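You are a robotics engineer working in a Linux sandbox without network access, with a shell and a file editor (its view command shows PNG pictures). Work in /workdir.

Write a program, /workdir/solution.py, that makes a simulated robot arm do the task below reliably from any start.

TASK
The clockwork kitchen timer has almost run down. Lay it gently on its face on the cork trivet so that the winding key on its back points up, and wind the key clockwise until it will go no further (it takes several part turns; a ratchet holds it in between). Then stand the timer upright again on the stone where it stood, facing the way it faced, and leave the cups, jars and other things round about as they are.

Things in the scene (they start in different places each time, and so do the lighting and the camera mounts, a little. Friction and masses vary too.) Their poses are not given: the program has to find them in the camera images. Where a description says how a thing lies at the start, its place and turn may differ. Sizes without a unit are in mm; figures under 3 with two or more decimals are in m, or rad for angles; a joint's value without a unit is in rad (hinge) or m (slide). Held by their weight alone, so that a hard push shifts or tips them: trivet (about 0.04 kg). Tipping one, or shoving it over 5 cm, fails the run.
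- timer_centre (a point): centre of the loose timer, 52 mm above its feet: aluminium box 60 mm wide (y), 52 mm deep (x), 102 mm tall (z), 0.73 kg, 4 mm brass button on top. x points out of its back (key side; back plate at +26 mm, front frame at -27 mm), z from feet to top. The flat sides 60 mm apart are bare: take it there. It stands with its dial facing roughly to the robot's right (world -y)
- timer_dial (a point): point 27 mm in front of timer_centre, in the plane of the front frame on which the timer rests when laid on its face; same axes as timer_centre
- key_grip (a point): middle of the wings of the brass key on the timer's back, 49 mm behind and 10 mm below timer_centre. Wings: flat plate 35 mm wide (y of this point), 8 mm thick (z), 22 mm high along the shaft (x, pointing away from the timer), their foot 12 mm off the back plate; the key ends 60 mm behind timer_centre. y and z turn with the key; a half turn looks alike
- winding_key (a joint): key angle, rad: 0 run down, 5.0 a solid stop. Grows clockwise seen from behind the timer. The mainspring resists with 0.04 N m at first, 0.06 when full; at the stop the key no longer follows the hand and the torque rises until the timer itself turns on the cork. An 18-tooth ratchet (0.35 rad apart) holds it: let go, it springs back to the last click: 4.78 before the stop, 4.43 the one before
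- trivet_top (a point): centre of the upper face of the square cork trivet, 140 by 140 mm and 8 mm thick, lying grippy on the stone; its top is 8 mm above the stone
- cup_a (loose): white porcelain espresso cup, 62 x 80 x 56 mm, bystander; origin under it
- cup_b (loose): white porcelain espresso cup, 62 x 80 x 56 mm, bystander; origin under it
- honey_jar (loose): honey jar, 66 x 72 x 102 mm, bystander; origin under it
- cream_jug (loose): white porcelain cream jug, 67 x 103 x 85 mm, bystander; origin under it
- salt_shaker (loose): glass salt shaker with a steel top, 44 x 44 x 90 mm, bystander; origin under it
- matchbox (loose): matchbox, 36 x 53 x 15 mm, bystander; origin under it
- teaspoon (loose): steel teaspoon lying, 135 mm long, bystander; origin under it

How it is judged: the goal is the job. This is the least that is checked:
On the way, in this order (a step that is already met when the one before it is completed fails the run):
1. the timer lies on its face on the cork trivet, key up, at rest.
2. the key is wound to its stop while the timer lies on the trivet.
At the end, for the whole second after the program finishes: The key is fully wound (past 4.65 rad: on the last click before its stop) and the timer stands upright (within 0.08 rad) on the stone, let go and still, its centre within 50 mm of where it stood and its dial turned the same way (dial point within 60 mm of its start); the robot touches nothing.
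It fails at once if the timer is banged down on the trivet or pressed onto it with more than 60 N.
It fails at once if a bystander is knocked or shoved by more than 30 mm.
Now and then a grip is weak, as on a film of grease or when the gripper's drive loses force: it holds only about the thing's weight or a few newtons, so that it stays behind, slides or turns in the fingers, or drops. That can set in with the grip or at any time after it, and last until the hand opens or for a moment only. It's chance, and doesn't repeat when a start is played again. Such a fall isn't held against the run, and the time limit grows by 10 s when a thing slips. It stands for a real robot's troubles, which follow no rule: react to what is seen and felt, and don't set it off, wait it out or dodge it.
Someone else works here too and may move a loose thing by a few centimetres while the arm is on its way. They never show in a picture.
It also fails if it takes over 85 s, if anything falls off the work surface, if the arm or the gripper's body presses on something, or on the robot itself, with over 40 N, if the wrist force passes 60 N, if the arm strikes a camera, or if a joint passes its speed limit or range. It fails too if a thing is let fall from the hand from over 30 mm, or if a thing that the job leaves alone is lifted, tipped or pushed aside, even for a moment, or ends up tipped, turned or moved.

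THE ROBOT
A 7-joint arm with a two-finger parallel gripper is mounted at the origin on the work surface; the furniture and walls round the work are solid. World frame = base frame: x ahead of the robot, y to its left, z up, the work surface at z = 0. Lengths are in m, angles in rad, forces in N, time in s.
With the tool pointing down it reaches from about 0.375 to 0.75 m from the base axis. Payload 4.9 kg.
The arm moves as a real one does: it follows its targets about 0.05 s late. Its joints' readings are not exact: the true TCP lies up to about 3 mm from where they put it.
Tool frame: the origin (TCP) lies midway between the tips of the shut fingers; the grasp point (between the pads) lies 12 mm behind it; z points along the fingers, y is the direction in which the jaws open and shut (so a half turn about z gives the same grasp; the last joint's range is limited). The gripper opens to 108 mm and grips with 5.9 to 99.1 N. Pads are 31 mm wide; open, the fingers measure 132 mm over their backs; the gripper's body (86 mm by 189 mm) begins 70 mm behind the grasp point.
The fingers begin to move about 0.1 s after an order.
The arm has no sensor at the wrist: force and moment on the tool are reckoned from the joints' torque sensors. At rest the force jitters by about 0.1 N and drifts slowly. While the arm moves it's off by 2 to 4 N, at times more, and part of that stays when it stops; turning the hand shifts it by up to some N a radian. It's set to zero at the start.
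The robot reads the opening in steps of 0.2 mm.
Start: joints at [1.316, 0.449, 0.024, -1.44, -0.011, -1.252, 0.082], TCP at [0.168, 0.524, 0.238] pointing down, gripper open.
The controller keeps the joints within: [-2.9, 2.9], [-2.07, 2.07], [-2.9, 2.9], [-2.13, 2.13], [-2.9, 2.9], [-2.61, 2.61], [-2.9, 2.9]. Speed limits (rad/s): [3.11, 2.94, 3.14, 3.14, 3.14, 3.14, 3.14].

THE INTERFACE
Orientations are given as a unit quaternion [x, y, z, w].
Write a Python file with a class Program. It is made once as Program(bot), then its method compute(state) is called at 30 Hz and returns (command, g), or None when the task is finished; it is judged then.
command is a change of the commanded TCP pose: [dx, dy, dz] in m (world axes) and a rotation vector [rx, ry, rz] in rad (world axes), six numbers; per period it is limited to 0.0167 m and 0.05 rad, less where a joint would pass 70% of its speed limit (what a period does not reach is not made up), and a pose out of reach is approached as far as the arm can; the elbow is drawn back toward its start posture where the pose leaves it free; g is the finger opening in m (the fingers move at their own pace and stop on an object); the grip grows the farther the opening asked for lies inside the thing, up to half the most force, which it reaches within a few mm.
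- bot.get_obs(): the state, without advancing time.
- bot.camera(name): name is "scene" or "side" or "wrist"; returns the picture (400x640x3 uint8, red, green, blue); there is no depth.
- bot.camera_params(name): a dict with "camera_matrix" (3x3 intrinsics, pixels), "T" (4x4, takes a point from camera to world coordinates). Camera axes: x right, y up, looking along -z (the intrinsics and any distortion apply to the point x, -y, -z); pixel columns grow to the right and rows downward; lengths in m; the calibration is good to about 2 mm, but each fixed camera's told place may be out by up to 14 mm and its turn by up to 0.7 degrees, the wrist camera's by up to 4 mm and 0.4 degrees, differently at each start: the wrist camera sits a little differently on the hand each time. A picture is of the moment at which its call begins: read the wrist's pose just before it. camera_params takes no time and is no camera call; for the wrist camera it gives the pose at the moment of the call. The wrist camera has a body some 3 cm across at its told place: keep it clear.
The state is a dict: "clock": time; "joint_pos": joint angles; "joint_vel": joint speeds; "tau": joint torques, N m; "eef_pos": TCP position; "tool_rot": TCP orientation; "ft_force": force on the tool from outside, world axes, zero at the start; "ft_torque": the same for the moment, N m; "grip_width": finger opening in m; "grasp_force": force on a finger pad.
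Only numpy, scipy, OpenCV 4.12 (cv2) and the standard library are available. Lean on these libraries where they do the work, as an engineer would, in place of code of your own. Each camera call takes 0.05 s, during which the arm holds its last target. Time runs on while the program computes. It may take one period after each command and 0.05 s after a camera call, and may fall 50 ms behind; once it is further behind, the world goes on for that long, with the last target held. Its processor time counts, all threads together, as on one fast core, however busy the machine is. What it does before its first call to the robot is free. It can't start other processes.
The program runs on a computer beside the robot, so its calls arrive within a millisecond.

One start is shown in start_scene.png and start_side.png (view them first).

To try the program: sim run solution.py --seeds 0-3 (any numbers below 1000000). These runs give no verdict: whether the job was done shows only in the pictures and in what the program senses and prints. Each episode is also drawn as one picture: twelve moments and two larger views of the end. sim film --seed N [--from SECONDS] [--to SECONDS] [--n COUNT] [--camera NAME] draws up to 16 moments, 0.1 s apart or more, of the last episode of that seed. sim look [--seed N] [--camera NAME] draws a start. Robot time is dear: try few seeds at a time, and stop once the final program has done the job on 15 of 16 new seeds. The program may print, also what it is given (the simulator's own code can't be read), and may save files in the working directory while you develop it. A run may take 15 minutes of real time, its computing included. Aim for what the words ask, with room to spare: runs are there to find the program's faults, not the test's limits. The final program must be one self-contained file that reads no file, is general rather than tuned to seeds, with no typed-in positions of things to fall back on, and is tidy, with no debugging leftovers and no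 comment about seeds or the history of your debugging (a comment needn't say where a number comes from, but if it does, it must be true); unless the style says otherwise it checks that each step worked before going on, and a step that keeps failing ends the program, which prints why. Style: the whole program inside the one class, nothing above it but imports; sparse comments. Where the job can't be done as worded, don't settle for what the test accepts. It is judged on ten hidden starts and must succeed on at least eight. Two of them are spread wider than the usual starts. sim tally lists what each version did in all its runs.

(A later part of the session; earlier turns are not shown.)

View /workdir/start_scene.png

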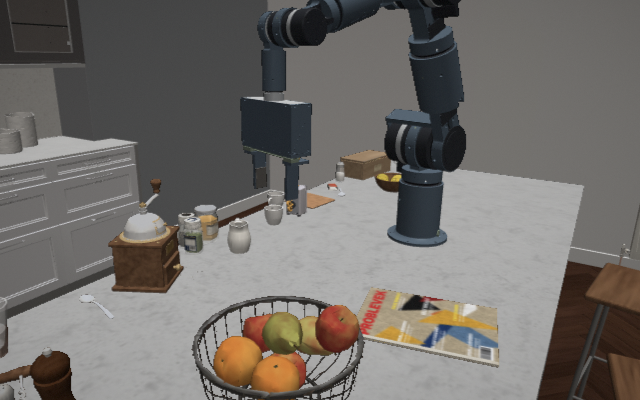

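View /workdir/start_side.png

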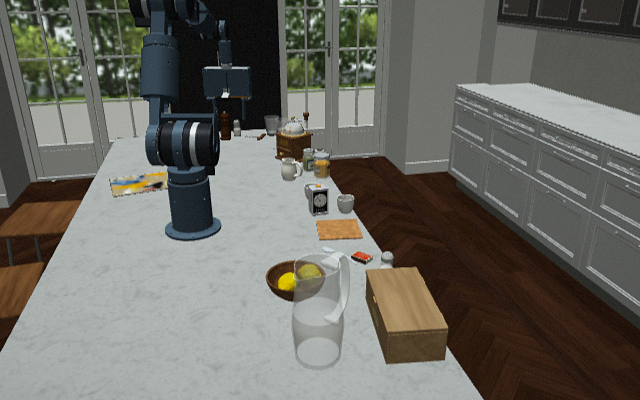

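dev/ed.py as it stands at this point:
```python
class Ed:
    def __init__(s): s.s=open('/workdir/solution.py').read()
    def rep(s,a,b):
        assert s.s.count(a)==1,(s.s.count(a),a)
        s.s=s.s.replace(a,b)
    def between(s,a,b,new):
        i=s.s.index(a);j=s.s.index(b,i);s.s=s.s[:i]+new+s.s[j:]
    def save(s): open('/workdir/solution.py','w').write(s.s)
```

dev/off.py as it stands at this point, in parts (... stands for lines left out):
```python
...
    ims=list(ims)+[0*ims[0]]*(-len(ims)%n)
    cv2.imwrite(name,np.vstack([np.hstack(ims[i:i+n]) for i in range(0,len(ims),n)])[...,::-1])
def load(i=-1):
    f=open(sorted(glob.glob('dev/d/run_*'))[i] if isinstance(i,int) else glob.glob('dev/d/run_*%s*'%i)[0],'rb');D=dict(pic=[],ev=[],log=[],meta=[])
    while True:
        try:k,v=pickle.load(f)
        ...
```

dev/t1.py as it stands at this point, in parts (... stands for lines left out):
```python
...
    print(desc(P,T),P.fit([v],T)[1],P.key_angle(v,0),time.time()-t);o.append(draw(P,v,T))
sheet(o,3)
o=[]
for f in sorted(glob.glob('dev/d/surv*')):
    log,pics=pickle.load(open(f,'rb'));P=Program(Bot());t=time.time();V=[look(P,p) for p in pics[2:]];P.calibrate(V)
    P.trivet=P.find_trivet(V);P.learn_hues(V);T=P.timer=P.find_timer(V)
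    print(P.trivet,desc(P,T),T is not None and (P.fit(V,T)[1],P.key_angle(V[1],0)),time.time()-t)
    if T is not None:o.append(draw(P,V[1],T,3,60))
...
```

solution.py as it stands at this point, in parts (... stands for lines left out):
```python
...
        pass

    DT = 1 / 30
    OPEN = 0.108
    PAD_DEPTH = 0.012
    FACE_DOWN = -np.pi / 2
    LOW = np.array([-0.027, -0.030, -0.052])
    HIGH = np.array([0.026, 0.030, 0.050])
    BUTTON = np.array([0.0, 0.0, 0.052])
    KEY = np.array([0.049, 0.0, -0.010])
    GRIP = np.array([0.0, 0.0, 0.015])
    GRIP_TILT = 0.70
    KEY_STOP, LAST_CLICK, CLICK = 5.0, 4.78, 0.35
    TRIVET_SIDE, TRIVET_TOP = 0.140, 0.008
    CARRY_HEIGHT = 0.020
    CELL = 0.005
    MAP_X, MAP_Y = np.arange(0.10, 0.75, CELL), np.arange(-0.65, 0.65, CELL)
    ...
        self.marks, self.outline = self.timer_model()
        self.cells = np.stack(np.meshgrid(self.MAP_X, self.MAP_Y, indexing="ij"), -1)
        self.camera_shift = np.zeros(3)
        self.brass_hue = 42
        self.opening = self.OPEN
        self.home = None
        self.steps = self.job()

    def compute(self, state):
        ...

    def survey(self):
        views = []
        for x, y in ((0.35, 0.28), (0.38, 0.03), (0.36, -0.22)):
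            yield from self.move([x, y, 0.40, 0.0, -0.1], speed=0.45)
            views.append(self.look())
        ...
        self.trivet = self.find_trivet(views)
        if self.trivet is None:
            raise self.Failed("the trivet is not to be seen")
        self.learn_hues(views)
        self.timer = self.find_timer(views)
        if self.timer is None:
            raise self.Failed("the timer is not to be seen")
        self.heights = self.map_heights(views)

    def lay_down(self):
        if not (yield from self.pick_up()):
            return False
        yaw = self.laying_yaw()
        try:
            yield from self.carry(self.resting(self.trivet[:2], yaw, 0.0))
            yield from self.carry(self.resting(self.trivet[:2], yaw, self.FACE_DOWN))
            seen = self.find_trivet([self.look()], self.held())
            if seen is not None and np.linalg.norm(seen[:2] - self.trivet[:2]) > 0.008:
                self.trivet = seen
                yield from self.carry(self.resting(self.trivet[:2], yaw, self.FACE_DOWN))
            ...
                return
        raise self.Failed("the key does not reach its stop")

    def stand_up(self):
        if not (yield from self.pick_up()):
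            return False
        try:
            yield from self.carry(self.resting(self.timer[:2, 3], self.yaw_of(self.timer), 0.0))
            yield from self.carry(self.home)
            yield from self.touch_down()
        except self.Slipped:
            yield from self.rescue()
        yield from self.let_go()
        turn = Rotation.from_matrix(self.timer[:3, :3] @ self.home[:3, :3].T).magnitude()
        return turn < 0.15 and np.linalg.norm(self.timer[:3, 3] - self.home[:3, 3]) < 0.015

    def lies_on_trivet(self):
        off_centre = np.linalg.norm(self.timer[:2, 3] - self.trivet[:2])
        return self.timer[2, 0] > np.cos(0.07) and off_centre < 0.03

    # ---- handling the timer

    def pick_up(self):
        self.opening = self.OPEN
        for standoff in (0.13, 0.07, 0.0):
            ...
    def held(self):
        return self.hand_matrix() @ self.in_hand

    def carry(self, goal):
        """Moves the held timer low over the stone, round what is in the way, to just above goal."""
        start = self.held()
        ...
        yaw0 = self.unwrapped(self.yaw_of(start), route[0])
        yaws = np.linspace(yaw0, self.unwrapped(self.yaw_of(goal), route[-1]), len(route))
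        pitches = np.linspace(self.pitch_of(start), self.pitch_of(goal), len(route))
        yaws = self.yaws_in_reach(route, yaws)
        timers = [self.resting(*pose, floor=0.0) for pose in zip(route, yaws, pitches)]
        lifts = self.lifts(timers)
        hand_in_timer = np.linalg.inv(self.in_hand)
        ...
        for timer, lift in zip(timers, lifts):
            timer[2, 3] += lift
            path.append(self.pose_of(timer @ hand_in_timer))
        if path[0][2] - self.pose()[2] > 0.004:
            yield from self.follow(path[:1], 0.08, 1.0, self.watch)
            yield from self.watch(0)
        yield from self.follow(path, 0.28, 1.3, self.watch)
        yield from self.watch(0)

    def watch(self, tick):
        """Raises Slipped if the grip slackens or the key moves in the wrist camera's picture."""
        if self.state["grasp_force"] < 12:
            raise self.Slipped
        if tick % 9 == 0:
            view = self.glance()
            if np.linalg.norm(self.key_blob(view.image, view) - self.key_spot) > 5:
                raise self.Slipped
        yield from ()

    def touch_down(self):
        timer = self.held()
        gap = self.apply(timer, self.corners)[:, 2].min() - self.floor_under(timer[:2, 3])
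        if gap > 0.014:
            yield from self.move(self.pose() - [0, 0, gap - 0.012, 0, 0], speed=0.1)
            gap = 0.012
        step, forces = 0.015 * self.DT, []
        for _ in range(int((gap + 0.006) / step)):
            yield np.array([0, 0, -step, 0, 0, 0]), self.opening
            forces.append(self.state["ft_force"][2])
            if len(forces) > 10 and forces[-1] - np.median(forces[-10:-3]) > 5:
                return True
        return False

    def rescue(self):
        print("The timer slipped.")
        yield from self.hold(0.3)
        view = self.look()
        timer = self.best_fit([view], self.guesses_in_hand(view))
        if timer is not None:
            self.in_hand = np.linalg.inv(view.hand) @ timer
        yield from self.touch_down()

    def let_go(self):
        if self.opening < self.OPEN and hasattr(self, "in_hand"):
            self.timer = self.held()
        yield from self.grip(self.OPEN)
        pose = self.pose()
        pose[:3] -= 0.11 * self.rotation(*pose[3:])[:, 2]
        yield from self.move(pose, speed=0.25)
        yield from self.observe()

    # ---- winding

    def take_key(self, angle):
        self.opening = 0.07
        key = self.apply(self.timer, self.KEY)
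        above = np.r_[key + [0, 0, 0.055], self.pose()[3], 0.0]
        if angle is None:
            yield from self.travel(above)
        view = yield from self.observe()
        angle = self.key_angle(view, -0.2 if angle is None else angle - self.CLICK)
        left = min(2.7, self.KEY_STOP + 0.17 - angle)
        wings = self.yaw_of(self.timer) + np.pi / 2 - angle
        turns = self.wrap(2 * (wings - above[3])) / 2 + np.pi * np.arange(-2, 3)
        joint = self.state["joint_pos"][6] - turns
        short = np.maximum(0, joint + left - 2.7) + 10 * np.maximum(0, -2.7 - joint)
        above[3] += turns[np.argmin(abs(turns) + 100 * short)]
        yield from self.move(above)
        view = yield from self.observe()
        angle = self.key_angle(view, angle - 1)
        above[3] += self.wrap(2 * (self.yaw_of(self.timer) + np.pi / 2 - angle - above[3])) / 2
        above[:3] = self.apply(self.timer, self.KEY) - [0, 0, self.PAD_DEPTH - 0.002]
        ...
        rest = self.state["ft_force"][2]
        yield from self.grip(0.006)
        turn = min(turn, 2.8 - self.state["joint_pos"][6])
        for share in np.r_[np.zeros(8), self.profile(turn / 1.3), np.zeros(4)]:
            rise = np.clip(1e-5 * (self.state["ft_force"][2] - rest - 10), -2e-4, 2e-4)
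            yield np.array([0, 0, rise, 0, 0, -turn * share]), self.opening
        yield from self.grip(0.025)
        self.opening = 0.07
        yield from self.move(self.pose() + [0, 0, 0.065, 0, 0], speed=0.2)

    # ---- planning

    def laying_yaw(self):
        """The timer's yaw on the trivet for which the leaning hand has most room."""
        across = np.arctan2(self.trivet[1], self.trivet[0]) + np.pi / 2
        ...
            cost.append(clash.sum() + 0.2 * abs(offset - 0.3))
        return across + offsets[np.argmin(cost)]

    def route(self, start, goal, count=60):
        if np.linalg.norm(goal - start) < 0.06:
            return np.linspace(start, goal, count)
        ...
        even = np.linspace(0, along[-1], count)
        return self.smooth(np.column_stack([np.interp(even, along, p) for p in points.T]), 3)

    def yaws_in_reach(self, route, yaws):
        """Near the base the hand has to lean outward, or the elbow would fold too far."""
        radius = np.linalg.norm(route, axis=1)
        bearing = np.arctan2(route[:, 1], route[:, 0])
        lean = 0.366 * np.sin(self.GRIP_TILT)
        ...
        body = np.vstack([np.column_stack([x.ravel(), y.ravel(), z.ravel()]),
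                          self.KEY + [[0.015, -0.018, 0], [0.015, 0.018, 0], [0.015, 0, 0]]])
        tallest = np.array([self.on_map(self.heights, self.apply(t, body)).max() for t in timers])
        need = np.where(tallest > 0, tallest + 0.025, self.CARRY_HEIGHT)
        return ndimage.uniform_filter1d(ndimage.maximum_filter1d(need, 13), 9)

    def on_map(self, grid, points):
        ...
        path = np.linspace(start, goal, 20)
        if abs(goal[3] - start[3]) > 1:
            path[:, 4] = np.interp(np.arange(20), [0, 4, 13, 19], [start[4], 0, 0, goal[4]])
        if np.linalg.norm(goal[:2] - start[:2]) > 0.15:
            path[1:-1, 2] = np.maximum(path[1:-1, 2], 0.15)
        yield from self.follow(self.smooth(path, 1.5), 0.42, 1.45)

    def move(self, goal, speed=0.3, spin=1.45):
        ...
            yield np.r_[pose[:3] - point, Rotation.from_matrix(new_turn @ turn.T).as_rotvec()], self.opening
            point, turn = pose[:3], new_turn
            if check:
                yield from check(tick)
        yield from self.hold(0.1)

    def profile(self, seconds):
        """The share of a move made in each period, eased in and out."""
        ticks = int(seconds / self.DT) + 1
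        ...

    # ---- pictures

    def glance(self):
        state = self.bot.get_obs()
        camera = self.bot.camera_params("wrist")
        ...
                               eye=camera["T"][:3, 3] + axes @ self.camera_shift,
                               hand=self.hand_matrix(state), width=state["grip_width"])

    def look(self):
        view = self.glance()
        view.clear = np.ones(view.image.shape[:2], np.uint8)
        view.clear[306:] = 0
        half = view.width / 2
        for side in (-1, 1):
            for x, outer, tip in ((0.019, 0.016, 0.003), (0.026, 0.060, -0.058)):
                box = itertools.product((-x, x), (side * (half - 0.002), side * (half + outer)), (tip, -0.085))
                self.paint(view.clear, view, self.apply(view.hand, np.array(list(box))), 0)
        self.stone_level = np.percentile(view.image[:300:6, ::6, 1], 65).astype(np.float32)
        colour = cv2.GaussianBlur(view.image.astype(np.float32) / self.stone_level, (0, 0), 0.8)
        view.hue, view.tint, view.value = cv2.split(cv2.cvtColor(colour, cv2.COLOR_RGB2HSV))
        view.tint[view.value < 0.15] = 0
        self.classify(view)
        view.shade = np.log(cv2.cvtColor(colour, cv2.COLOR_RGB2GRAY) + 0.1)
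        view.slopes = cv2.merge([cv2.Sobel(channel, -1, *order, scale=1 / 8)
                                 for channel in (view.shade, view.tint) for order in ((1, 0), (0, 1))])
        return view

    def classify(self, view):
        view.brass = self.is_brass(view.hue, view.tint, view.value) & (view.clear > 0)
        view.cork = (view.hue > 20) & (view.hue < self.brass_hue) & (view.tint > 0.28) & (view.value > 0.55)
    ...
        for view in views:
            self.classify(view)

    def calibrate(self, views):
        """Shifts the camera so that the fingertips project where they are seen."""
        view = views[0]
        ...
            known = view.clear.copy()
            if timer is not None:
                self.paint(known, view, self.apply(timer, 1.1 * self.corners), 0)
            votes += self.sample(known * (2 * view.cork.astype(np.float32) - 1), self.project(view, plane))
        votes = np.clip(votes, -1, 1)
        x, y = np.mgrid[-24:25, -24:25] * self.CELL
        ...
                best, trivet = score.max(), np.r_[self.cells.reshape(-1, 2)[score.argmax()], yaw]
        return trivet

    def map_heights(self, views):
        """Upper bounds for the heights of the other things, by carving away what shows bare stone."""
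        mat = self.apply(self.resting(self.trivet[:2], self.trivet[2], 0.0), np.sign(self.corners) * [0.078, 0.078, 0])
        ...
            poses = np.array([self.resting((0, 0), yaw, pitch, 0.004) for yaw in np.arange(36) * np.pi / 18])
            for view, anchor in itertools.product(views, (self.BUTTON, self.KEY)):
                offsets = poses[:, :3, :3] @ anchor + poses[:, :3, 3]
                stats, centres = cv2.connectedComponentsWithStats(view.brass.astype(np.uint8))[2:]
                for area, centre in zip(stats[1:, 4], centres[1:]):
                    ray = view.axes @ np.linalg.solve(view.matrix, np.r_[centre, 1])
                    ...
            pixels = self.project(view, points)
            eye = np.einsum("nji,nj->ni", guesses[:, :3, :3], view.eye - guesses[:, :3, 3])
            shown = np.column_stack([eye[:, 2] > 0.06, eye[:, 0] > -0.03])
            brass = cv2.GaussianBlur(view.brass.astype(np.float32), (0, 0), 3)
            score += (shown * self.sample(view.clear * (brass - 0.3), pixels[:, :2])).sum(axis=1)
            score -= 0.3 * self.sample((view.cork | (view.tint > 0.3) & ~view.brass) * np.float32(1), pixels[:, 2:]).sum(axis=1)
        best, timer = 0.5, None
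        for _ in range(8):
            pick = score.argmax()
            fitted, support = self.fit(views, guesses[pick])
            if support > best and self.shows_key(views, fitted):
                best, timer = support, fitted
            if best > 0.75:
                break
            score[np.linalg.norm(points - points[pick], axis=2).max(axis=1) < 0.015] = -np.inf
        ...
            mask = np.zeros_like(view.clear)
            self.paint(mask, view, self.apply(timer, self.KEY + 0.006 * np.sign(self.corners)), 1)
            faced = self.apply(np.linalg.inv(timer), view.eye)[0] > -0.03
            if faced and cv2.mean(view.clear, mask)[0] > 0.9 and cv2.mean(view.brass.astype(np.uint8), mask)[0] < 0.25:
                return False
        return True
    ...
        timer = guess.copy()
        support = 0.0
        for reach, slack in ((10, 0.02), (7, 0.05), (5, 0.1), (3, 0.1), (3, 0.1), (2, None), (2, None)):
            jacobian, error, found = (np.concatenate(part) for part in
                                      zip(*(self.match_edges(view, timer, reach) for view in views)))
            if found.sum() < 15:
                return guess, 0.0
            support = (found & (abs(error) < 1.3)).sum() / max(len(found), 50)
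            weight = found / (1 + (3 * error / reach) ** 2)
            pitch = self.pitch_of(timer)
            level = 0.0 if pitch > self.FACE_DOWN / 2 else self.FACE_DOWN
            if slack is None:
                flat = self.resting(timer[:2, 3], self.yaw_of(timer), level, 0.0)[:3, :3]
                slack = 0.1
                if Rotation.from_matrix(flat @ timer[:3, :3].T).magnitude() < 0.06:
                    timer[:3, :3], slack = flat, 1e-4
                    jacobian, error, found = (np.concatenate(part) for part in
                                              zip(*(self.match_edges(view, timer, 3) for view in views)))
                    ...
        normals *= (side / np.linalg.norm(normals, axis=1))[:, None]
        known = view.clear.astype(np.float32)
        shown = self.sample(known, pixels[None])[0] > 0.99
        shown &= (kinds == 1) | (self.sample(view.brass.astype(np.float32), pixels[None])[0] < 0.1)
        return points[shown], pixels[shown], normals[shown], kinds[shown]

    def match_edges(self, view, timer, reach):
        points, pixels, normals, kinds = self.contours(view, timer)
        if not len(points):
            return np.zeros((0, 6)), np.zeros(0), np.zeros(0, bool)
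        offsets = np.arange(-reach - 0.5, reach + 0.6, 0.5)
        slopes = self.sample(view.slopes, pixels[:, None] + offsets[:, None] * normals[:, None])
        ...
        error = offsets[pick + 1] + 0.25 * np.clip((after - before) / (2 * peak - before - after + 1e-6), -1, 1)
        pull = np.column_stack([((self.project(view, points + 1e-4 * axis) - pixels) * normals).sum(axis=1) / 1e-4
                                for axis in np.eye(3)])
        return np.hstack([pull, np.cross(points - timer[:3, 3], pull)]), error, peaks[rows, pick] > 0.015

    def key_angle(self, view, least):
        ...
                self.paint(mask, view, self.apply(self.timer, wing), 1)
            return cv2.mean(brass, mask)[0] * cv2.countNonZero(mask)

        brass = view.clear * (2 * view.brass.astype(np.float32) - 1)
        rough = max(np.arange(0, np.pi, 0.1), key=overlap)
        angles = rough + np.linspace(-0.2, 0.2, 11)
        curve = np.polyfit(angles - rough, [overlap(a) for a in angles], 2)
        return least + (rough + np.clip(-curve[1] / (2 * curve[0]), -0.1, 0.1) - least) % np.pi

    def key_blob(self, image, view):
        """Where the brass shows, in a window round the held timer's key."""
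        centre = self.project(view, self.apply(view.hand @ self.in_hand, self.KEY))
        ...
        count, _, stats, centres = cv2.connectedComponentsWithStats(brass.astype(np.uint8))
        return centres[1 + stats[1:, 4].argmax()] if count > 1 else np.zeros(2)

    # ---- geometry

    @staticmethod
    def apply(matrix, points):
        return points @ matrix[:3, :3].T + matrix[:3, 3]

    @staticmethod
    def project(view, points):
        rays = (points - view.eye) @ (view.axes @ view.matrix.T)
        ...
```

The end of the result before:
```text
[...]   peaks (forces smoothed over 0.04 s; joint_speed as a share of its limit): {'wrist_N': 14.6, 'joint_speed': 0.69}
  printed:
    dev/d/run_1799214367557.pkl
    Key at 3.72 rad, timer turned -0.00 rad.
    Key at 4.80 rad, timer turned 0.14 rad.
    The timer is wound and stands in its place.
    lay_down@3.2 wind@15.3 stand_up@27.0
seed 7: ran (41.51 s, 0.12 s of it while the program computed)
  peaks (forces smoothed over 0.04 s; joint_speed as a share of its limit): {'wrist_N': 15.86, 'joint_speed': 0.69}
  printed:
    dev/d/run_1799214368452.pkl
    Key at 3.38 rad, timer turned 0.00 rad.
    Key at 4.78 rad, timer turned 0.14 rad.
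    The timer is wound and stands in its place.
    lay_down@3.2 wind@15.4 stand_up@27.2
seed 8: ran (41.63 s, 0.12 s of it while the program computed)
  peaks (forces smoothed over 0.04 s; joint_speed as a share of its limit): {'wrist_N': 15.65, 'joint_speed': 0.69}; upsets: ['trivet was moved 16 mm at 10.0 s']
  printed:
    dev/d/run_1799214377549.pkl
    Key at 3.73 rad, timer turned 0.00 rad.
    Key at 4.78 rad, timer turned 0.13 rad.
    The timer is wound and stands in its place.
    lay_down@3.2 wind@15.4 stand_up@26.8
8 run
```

```bash
cd /workdir; cat > dev/t5.py <<'E'
from off import *
o=[]
for n,t0,t1 in(('4323760',7,29),('4352004',9.5,12)):
  P,D=load(n)
  for p in D['pic']:
    t=p[1]['clock']
    if t0<t<t1 and not(n=='4323760' and (8.2<t<9.8 or 17<t<19.5)):
        v=look(P,p);im=v.image.copy();im[v.brass]=(im[v.brass]*[.5,1,2]).clip(0,255);im=im[:330,160:540].copy();cv2.putText(im,'%.1f'%t,(5,20),0,.6,(255,0,0),2);o.append(im)
sheet(o,5)
E
python3 dev/t5.py
```

View /workdir/dev/o.png

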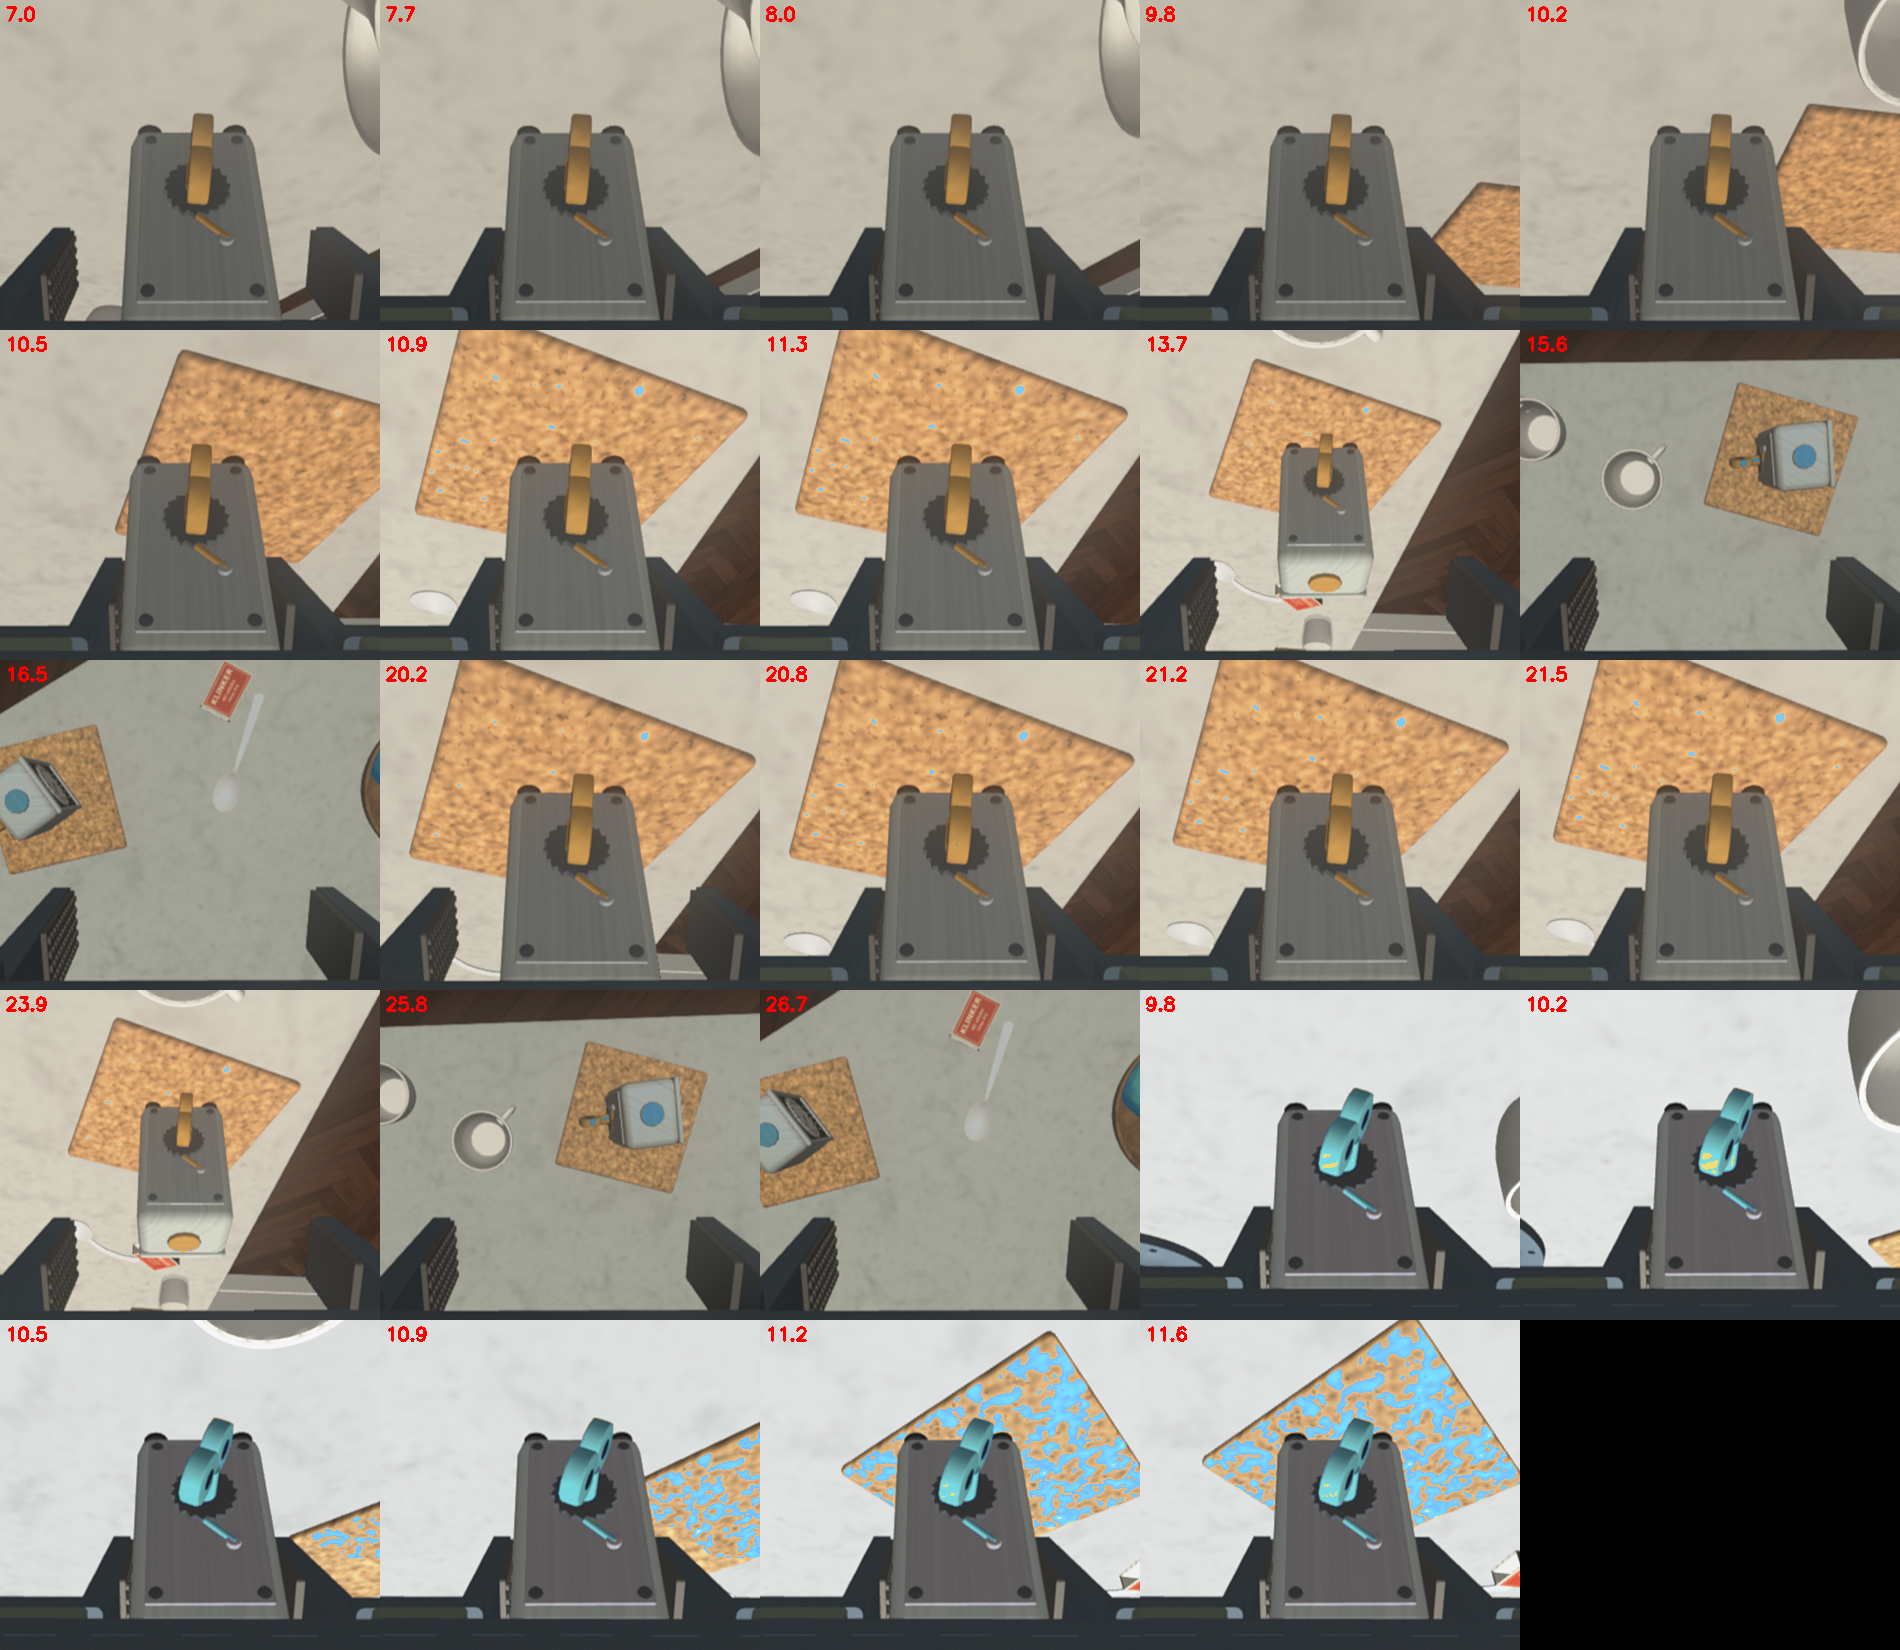

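```bash
cd /workdir; python3 - <<'E'
import sys;sys.path.insert(0,'dev')
from ed import Ed
e=Ed();rep=e.rep
rep("    OPEN = 0.108\n","    WIDE_OPEN, OPEN = 0.108, 0.090\n")
rep("GRIP = np.array([0.0, 0.0, 0.015])\n    GRIP_TILT = 0.70","GRIP = np.array([0.003, 0.0, 0.022])\n    GRIP_TILT = 0.62\n    SHOULDER, WRIST_TO_TCP, LEAST_REACH = np.array([0.0, 0.0, 0.293]), 0.354, 0.425")
rep("CARRY_HEIGHT = 0.020","CARRY_HEIGHT = 0.013")
rep("        self.brass_hue = 42\n        self.opening = self.OPEN\n","        self.opening = self.WIDE_OPEN\n")
rep("        self.learn_hues(views)\n","")
rep("((0.35, 0.28), (0.38, 0.03), (0.36, -0.22))","((0.34, 0.33), (0.38, 0.11), (0.38, -0.11), (0.36, -0.32))")
e.between("    def lay_down(self)","    def wind(",'''    def lay_down(self):
        tilt = self.tilt_in_reach(self.timer)
        if tilt < self.GRIP_TILT:
            yield from self.relocate(self.carry, self.handy(self.timer), tilt)
        else:
            yield from self.relocate(self.carry_to_trivet, self.level_of(self.timer), tilt)
        return self.lies_on_trivet()

''')
e.between("    def stand_up(self)","    def lies_on_trivet",'''    def stand_up(self):
        if self.timer[2, 2] > 0.9 and np.linalg.norm(self.timer[:2, 3] - self.home[:2, 3]) < 0.05:
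            tilt = min(self.tilt_in_reach(self.timer), self.tilt_in_reach(self.home))
            yield from self.relocate(self.carry, self.home, tilt)
        elif self.tilt_in_reach(self.timer) < self.GRIP_TILT:
            yield from self.relocate(self.carry, self.handy(self.timer), self.tilt_in_reach(self.timer))
        else:
            yield from self.relocate(self.carry_upright, self.handy(self.home), self.GRIP_TILT)
        turn = Rotation.from_matrix(self.timer[:3, :3] @ self.home[:3, :3].T).magnitude()
        level = self.timer[2, 2] > np.cos(0.06)
        return level and turn < 0.15 and np.linalg.norm(self.timer[:2, 3] - self.home[:2, 3]) < 0.02

''')
e.between("    def pick_up(","    def held(",'''    def relocate(self, carry, goal, tilt):
        """Picks the timer up, carries it, sets it down and looks where it has ended up."""
        if (yield from self.pick_up(tilt)):
            try:
                yield from carry(goal)
                yield from self.touch_down()
            except self.Slipped:
                yield from self.rescue()
            self.timer = self.held()
        yield from self.let_go()

    def pick_up(self, tilt):
        self.opening = self.OPEN
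        for standoff in (0.115, 0.065, 0.0):
            for _ in range(3):
                aim = self.grip_pose(self.timer, tilt, standoff)
                yield from self.travel(aim) if standoff > 0.1 else self.move(aim, speed=0.15)
                yield from self.observe()
                error = (self.grip_pose(self.timer, tilt, standoff) - self.pose()) * [1, 1, 1, 0.05, 0.05]
                if np.linalg.norm(error) < (0.008 if standoff else 0.002):
                    break
            if np.linalg.norm(error) > 0.008:
                return False
        if not self.picked_before:
            self.home = self.resting(self.timer[:2, 3], self.yaw_of(self.timer), 0.0, 0.0)
            self.picked_before = True
        yield from self.grip(0.050)
        if abs(self.state["grip_width"] - 0.060) > 0.004 or self.state["grasp_force"] < 20:
            print("No firm grip on the timer.")
            return False
        view = yield from self.observe()
        self.in_hand = np.linalg.inv(view.hand) @ self.timer
        self.marks_at_pickup = self.marks_in_place(view)
        self.loads = []
        return True

    def grip_pose(self, timer, tilt, standoff=0.0):
        """The hand pose for a grip that has the given tilt while the timer is upright."""
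        tilt = max(tilt + self.pitch_of(timer), -1.0)
        point = self.apply(timer, self.GRIP)
        yaw = self.unwrapped(self.yaw_of(timer), point)
        along = self.rotation(yaw, tilt)[:, 2]
        return np.r_[point + (self.PAD_DEPTH - standoff) * along, yaw, tilt]

''')
rep("        self.home = None\n","        self.picked_before = False\n")
rep("    def carry(self, goal):",'''    def carry_to_trivet(self, pitch):
        yaw = self.laying_yaw()
        yield from self.carry(self.resting(self.trivet[:2], yaw, pitch))
        self.track_trivet(self.look(), self.held())
        yield from self.carry(self.resting(self.trivet[:2], yaw, self.FACE_DOWN))
        self.track_trivet(self.look(), self.held())
        if np.linalg.norm(self.held()[:2, 3] - self.trivet[:2]) > 0.008:
            yield from self.carry(self.resting(self.trivet[:2], yaw, self.FACE_DOWN))

    def carry_upright(self, goal):
        if self.level_of(self.timer) == self.FACE_DOWN:
            yield from self.carry(self.handy(self.resting(self.timer[:2, 3], self.yaw_of(self.timer), 0.0)))
        yield from self.carry(goal)

    def carry(self, goal):''')
rep("        yaws = self.yaws_in_reach(route, yaws)\n","        if np.linalg.norm(route[-1] - route[0]) > 0.06 and pitches[0] > self.FACE_DOWN / 2:\n            yaws = self.yaws_in_reach(route, yaws)\n")
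e.between("        if path[0][2] - self.pose()[2]","    def let_go(",'''        if path[0][2] - self.pose()[2] > 0.004:
            yield from self.follow(path[:1], 0.08, 1.0, self.watch)
        yield from self.follow(path, 0.22, 1.1, self.watch)

    def watch(self, tick):
        """Raises Slipped if the grip slackens or the timer shifts in the wrist camera's picture."""
        self.loads.append(self.state["ft_force"][2])
        jolt = self.loads[-1] - np.median(self.loads[-7:]) > 4.5
        if self.state["grasp_force"] < 12:
            raise self.Slipped
        if (jolt or tick % 7 == 0) and self.marks_in_place(self.look()) < 0.5 * self.marks_at_pickup:
            raise self.Slipped

    def touch_down(self):
        """Lowers the timer slowly until it is felt to rest."""
        timer = self.held()
        gap = self.apply(timer, self.corners)[:, 2].min() - self.floor_under(timer[:2, 3])
        if gap > 0.018:
            yield from self.move(self.pose() - [0, 0, gap - 0.016, 0, 0], speed=0.08)
            gap = 0.016
        step, forces = 0.014 * self.DT, [self.state["ft_force"][2]] * 4
        for _ in range(int((gap + 0.012) / step)):
            yield np.array([0, 0, -step, 0, 0, 0]), self.opening
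            forces.append(self.state["ft_force"][2])
            if forces[-1] - np.median(forces[-10:-3]) > 5:
                break

    def rescue(self):
        """Sets a slipping timer down where it is, as level as it can, to be gripped afresh."""
        print("The timer slipped.")
        for last_try in (False, False, True):
            yield from self.hold(0.25)
            view = self.look()
            timer = self.best_fit([view], self.guesses_in_hand(view))
            if timer is None:
                return
            self.in_hand = np.linalg.inv(view.hand) @ timer
            corners = self.apply(timer, self.corners)
            aloft = corners[:, 2].min() > max(self.floor_under(c[:2]) for c in corners) + 0.004
            lean = self.pitch_of(timer) - self.level_of(timer)
            spot = self.safe_spot(timer)
            if last_try:
                break
            if abs(lean) > 0.25:
                yield from self.tip(timer, -lean)
            elif aloft and np.linalg.norm(spot - timer[:2, 3]) > 0.005:
                yield from self.move(self.pose() + np.r_[spot - timer[:2, 3], 0, 0, 0], speed=0.1)
            else:
                break
        if aloft:
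            yield from self.touch_down()

    def tip(self, timer, angle):
        """Swings the timer about its lowest edge; beyond the hand's tilt it must turn in the fingers."""
        corners = self.apply(timer, self.corners)
        edge = corners[np.argsort(corners[:, 2])[:2]].mean(axis=0)
        pose = self.pose()
        pads = pose[:3] - self.PAD_DEPTH * self.rotation(*pose[3:])[:, 2]
        rest = self.state["ft_force"][2]
        path = []
        for turn in np.linspace(0, angle, 10):
            tilt = np.clip(pose[4] + turn, -1.0, 0.9)
            point = edge + Rotation.from_rotvec(turn * timer[:3, 1]).apply(pads - edge) + [0, 0, 0.002]
            path.append(np.r_[point + self.PAD_DEPTH * self.rotation(pose[3], tilt)[:, 2], pose[3], tilt])
        yield from self.follow(path, 0.05, 0.7, lambda tick: self.state["ft_force"][2] > rest + 15)

''')
e.between("    def let_go(","        pose = self.pose()\n        pose[:3] -=","    def let_go(self):\n        yield from self.grip(self.OPEN)\n")
rep('''        yield from self.move(pose, speed=0.25)
        yield from self.observe()
''','''        yield from self.move(pose, speed=0.2)
        view = yield from self.observe()
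        if np.linalg.norm(self.timer[:2, 3] - self.trivet[:2]) < 0.08:
            self.track_trivet(view, self.timer)
''')
rep('''        for share in np.r_[np.zeros(8), self.profile(turn / 1.3), np.zeros(4)]:
            rise = np.clip(1e-5 * (self.state["ft_force"][2] - rest - 10), -2e-4, 2e-4)
            yield np.array([0, 0, rise, 0, 0, -turn * share]), self.opening
        yield from self.grip(0.025)
        self.opening = 0.07
''','''        sunk = 0.0
        for share in np.r_[np.zeros(8), self.profile(turn / 1.3), np.zeros(4)]:
            if abs(self.state["grip_width"] - 0.008) > 0.004:
                print("No firm grip on the key.")
                break
            sink = min(np.clip(1e-5 * (10 + rest - self.state["ft_force"][2]), -2e-4, 2e-4), 0.003 - sunk)
            sunk += sink
            yield np.array([0, 0, -sink, 0, 0, -turn * share]), self.opening
        self.opening = 0.07
        yield from self.hold(0.4)
''')
e.between("    def laying_yaw(","    def route(",'''    def in_reach(self, pose):
        wrist = pose[:3] - self.WRIST_TO_TCP * self.rotation(*pose[3:])[:, 2] - self.SHOULDER
        twist = self.wrap(pose[3] - np.arctan2(wrist[1], wrist[0]))
        return np.linalg.norm(wrist) > self.LEAST_REACH and abs(twist) < 2.75

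    def tilt_in_reach(self, timer):
        """The usual grip tilt or, for an upright timer whose back is to the robot, a steeper one."""
        spare = np.arange(0, 1.0, 0.1) if timer[2, 2] > 0.9 else [0]
        for tilt in self.GRIP_TILT - np.array(spare):
            if abs(timer[2, 1]) < 0.4 and self.in_reach(self.grip_pose(timer, tilt)):
                return tilt
        raise self.Failed("the timer lies so that the hand cannot take it by its sides")

    def handy(self, timer):
        """The timer upright at the same place, turned no more than the usual grip needs."""
        xy = timer[:2, 3]
        yaw = self.unwrapped(self.yaw_of(timer), xy)
        if not self.in_reach(self.grip_pose(self.resting(xy, yaw, 0.0), self.GRIP_TILT)):
            yaw = np.clip(yaw, *self.yaw_limits(xy))
        return self.resting(xy, yaw, 0.0)

    def yaw_limits(self, xy):
        """Near the base the hand has to lean outward, or the elbow would fold too far."""
        radius, bearing = np.hypot(*xy.T), np.arctan2(*xy.T[::-1])
        lean = (self.WRIST_TO_TCP + self.PAD_DEPTH) * np.sin(self.GRIP_TILT)
        most = np.arccos(np.clip(((self.LEAST_REACH + 0.01) ** 2 - radius ** 2 - lean ** 2) / (2 * radius * lean), -0.8, 1))
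        return bearing - most, bearing + most

    def laying_yaw(self):
        """The timer's yaw on the trivet that leaves the leaning hand most room and stays in reach."""
        xy = self.trivet[:2]
        across = np.arctan2(xy[1], xy[0]) + np.pi / 2
        back, side = np.meshgrid(np.arange(0.05, 0.22, 0.01), np.arange(-0.12, 0.121, 0.01))
        underside = 0.025 + np.where(back > 0.104, 0.71, -1.4) * (back - 0.104)
        points = np.stack([0 * back, side, back], -1)

        def cost(yaw):
            spots = self.apply(self.resting(xy, yaw, self.FACE_DOWN), points)
            clash = np.maximum(0, self.on_map(self.heights, spots) - underside).sum()
            grips = [self.grip_pose(self.resting(xy, yaw + drag, self.FACE_DOWN), self.GRIP_TILT) for drag in (0, -0.3)]
            grips.append(self.grip_pose(self.resting(xy, yaw, 0.0), self.GRIP_TILT))
            return clash + 0.2 * abs(yaw - across - 0.1) + 100 * sum(not self.in_reach(grip) for grip in grips)

        return min(across + np.arange(-0.4, 0.61, 0.1), key=cost)

    def safe_spot(self, timer):
        """The nearest place where the timer rests wholly on bare stone or on the trivet."""
        rim = np.linalg.norm(self.cells - self.trivet[:2], axis=-1)
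        room = ndimage.distance_transform_edt(self.heights == 0) * self.CELL
        spots = self.cells[(rim < 0.025) | (rim > 0.13) & (room > 0.05) & (self.cells[..., 0] < self.trivet[0] + 0.1)]
        return spots[np.linalg.norm(spots - timer[:2, 3], axis=1).argmin()]

''')
e.between("    def yaws_in_reach(","        ramp =","    def yaws_in_reach(self, route, yaws):\n        change = np.clip(yaws, *self.yaw_limits(route)) - yaws\n")
rep("        need = np.where(tallest > 0, tallest + 0.025, self.CARRY_HEIGHT)\n","""        near_trivet = np.array([np.linalg.norm(t[:2, 3] - self.trivet[:2]) < 0.18 for t in timers])
        need = np.where(tallest > 0, tallest + 0.025, self.CARRY_HEIGHT + self.TRIVET_TOP * near_trivet)
""")
rep('''        if np.linalg.norm(goal[:2] - start[:2]) > 0.15:
            path[1:-1, 2] = np.maximum(path[1:-1, 2], 0.15)
''','''        if np.linalg.norm(goal[:2] - start[:2]) > 0.04:
            path[1:-1, 2] = np.maximum(path[1:-1, 2], 0.135)
''')
rep('''            if check:
                yield from check(tick)
        yield from self.hold(0.1)
''','''            if check and check(tick):
                break
        yield from self.hold(0.1)
        if check:
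            check(0)
''')
e.between("    def glance(","        view.clear = np.ones",'''    def look(self):
        state = self.bot.get_obs()
        camera = self.bot.camera_params("wrist")
        image = self.bot.camera("wrist")
        axes = camera["T"][:3, :3] * [1, -1, -1]
        view = SimpleNamespace(image=image, matrix=camera["camera_matrix"], axes=axes,
                               eye=camera["T"][:3, 3] + axes @ self.camera_shift,
                               hand=self.hand_matrix(state), width=state["grip_width"])
''')
e.between("        self.stone_level =","        view.shade =",'''        colour = cv2.GaussianBlur(image / np.float32(np.percentile(image[:300:6, ::6, 1], 65)), (0, 0), 0.8)
        hue, view.tint, view.value = cv2.split(cv2.cvtColor(colour, cv2.COLOR_RGB2HSV))
        view.tint[view.value < 0.15] = 0
        # Brass and cork: glare makes their hues overlap, so only shape tells them apart.
        view.warm = view.clear * ((hue > 20) & (hue < 62) & (view.tint > 0.3) & (view.value > 0.25)).astype(np.float32)
''')
e.between("    def classify(","    def calibrate(","")
rep("known * (2 * view.cork.astype(np.float32) - 1)","known * (2 * view.warm * (view.value > 0.55) - 1)")
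rep("    def map_heights(",'''    def track_trivet(self, view, timer):
        seen = self.find_trivet([view], timer)
        if seen is not None and np.linalg.norm(seen[:2] - self.trivet[:2]) < 0.08:
            self.trivet = seen

    def map_heights(''')
rep("cv2.connectedComponentsWithStats(view.brass.astype(np.uint8))[2:]","cv2.connectedComponentsWithStats(np.uint8(view.warm * (view.value > 0.45)))[2:]")
rep("brass = cv2.GaussianBlur(view.brass.astype(np.float32), (0, 0), 3)","brass = cv2.GaussianBlur(view.warm, (0, 0), 3)")
rep("self.sample((view.cork | (view.tint > 0.3) & ~view.brass) * np.float32(1), pixels[:, 2:])","self.sample(view.warm, pixels[:, 2:])")
rep("cv2.mean(view.brass.astype(np.uint8), mask)","cv2.mean(view.warm, mask)")
rep("shown &= (kinds == 1) | (self.sample(view.brass.astype(np.float32), pixels[None])[0] < 0.1)","shown &= (kinds > 0) | (self.sample(view.warm, pixels[None])[0] < 0.1)")
rep("        brass = view.clear * (2 * view.brass.astype(np.float32) - 1)\n","""        body = np.zeros_like(view.clear)
        self.paint(body, view, self.apply(self.timer, 0.95 * self.corners), 1)
        brass = view.clear * (view.warm * body + view.warm - 1)
""")
e.between("    def key_blob(","    # ---- geometry",'''    def marks_in_place(self, view):
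        """How many points of the screws, the ratchet and the button show where the held timer has them."""
        _, error, found, kinds = self.match_edges(view, view.hand @ self.in_hand, 3)
        return np.sum(found & (abs(error) < 2) & (kinds < 2))

''')
rep("return np.zeros((0, 6)), np.zeros(0), np.zeros(0, bool)","return np.zeros((0, 6)), np.zeros(0), np.zeros(0, bool), kinds")
rep("error, peaks[rows, pick] > 0.015","error, peaks[rows, pick] > 0.012, kinds")
s=e.s.replace("jacobian, error, found = (np","jacobian, error, found, _ = (np");e.s=s
rep("""            pitch = self.pitch_of(timer)
            level = 0.0 if pitch > self.FACE_DOWN / 2 else self.FACE_DOWN
""","")
rep("self.yaw_of(timer), level, 0.0)","self.yaw_of(timer), self.level_of(timer), 0.0)")
rep("    @staticmethod\n    def wrap(","""    def level_of(self, timer):
        return 0.0 if self.pitch_of(timer) > self.FACE_DOWN / 2 else self.FACE_DOWN

    @staticmethod
    def wrap(""")
rep("        for _ in range(8):\n            pick","        for _ in range(12):\n            pick")
rep("            if best > 0.75:","            if best > 0.8:")
e.save()
E
sed -i 's/J,e,f=/J,e,f,_=/' dev/off.py; sed -i 's/P.learn_hues(V);//' dev/t1.py dev/t2.py
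cat > dev/t6.py <<'E'
from off import *
fs=sorted(glob.glob('dev/d/run_*'))
for i in range(int(sys.argv[1]),len(fs)):
    P,D=load(i);sup=[];m=[];tr=[];bad=0;n=0
    spans=[];t0=None
    for t,e in D['ev']:
        if e.startswith('/pick_up True'):t0=t
        if e in('let_go','rescue') and t0: spans.append((t0,t));t0=None
    last=None;kk=[]
    for p in D['pic'][3:]:
        t=p[1]['clock'];v=look(P,p)
        if p[4] is not None:
            T,s=P.fit([v],p[4]);sup.append(s);P.in_hand=np.linalg.inv(v.hand)@T;ref=P.marks_in_place(v);P.timer=T
            if p[1]['eef_pos'][2]>.08:
                F=P.find_timer([v]);n+=1;bad+= F is None or np.abs(F-T)[:3,3].max()>.006 or np.abs(F-T).max()>.15
            if v.hand[2,2]<-.99 and T[2,0]>.9: kk.append(round(float(P.key_angle(v,0)),2))
        elif any(a<=t<=b for a,b in spans): m.append(P.marks_in_place(v)/ref)
    print(fs[i][-11:],'support',np.round(np.sort(sup)[:3],2),'marks',np.round(np.sort(m)[:3],2),ref,'global bad',bad,'/',n,kk)
E
python3 dev/t1.py | cut -c1-110; python3 dev/t6.py 0
python3 - <<'E'
import sys;sys.path.insert(0,'dev')
from off import *
log,pics=pickle.load(open(sorted(glob.glob('dev/d/surv*'))[0],'rb'));p=pics[1][2]
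def ray(u,v): return p['T'][:3,:3]@(np.linalg.solve(p['camera_matrix'],[u,v,1])*[1,-1,-1])
c=p['T'][:3,3];r=ray(318,352);b=c-r*c[2]/r[2];print('pitcher',b);r=ray(318,262);print(c+r*(b[1]-c[1])/r[1])
E
```

```text
[ 0.001 -0.002  0.   ]
[452.967 125.752  39.556  -1.547  -0.     -0.   ] 0.7669902912621359 1.4918046614872364 0.06875228881835938
[450.63  131.692  50.774   1.547   0.      0.   ] 0.946969696969697 1.960229802513465 0.028589487075805664
none
[450.488 132.053  50.986   1.551   0.      0.   ] 0.9545454545454546 1.948836200448766 0.0327458381652832
[450.692 130.555  46.466   1.578   0.     -0.   ] 0.9431818181818182 1.1027610619469028 0.02285146713256836
[454.434 128.96   51.261   1.543   0.     -0.   ] 0.9583333333333334 1.5435039670878634 0.04617166519165039
[454.254 130.012  49.525   1.547   0.     -0.   ] 0.9083333333333333 1.884896729776248 0.057782649993896484
[ 0.46  -0.215  0.3  ] [453.049 134.661  51.355   1.552  -0.      0.   ] (np.float64(0.8990384615384616), np.f
[ 0.46  -0.095  1.3  ] [391.12  301.023  52.104   2.039  -0.     -0.   ] (np.float64(0.9256198347107438), np.f
[ 0.475 -0.23   0.1  ] [487.593 140.949  50.599   1.59    0.     -0.   ] (np.float64(0.9424778761061947), np.f
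[ 0.415 -0.185  1.3  ] [476.146  96.538  55.928   1.809  -0.      0.   ] (np.float64(0.9424778761061947), np.f
[ 0.415 -0.1    1.5  ] [339.837 311.089  48.07    1.961   0.      0.   ] (np.float64(0.9759036144578314), np.f
[ 0.425 -0.2    0.3  ] [491.349 130.781  46.46    1.165  -0.      0.   ] (np.float64(0.8736842105263158), np.f
[ 0.44 -0.18  1.4 ] [467.036  91.312  50.263   1.279  -0.      0.   ] (np.float64(0.8557692307692307), np.floa
[ 0.43  -0.115  0.   ] None False 0.14172005653381348
[ 0.43  -0.215  0.   ] None False 0.12951302528381348
[ 0.42 -0.08  0.3 ] [458.405 130.541  48.511   1.405  -0.     -0.   ] (np.float64(0.9278846153846154), np.floa
[ 0.405 -0.185  0.   ] [392.96  175.8    48.357   1.972  -0.     -0.   ] (np.float64(0.8660714285714286), np.f
[ 0.42 -0.18  0.1 ] [449.735 177.872  44.828   1.653  -0.      0.   ] (np.float64(0.8787878787878788), np.floa
4205686.pkl support [0.78 0.86 0.88] marks [0.55 0.58 0.58] 60 global bad 5 / 11 [1.98, 1.99, 0.6, 0.6, 0.59, 1.64]
4323648.pkl support [0.8  0.87 0.88] marks [0.94 0.94 0.94] 60 global bad 5 / 11 [1.31, 1.31, 0.24, 0.25, 0.24, 1.62]
4323698.pkl support [0.88 0.89 0.91] marks [0.97 0.97 0.97] 60 global bad 4 / 11 [1.99, 1.99, 0.59, 0.59, 0.59, 1.64]
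4323760.pkl support [0.88 0.88 0.89] marks [1.   1.   1.03] 35 global bad 0 / 5 []
4323838.pkl support [0.69 0.71 0.83] marks [0.89 0.89 0.91] 54 global bad 5 / 13 [1.63, 1.64, 0.26, 0.26, 0.24, 1.65]
4352004.pkl support [0.78 0.78 0.79] marks [1. 1. 1.] 53 global bad 0 / 12 []
4367557.pkl support [0.86 0.87 0.88] marks [0.92 0.94 0.94] 60 global bad 2 / 11 [2.32, 2.34, 0.58, 0.58, 0.56, 1.65]
4368452.pkl support [0.82 0.83 0.86] marks [0.91 0.91 0.91] 58 global bad 5 / 11 [1.63, 1.64, 0.24, 0.24, 0.23, 1.64]
4377549.pkl support [0.89 0.9  0.9 ] marks [0.92 0.92 0.92] 60 global bad 5 / 11 [1.97, 1.99, 0.59, 0.59, 0.59, 1.64]
pitcher [ 0.244 -0.716  0.   ]
[ 0.25  -0.716  0.224]
```

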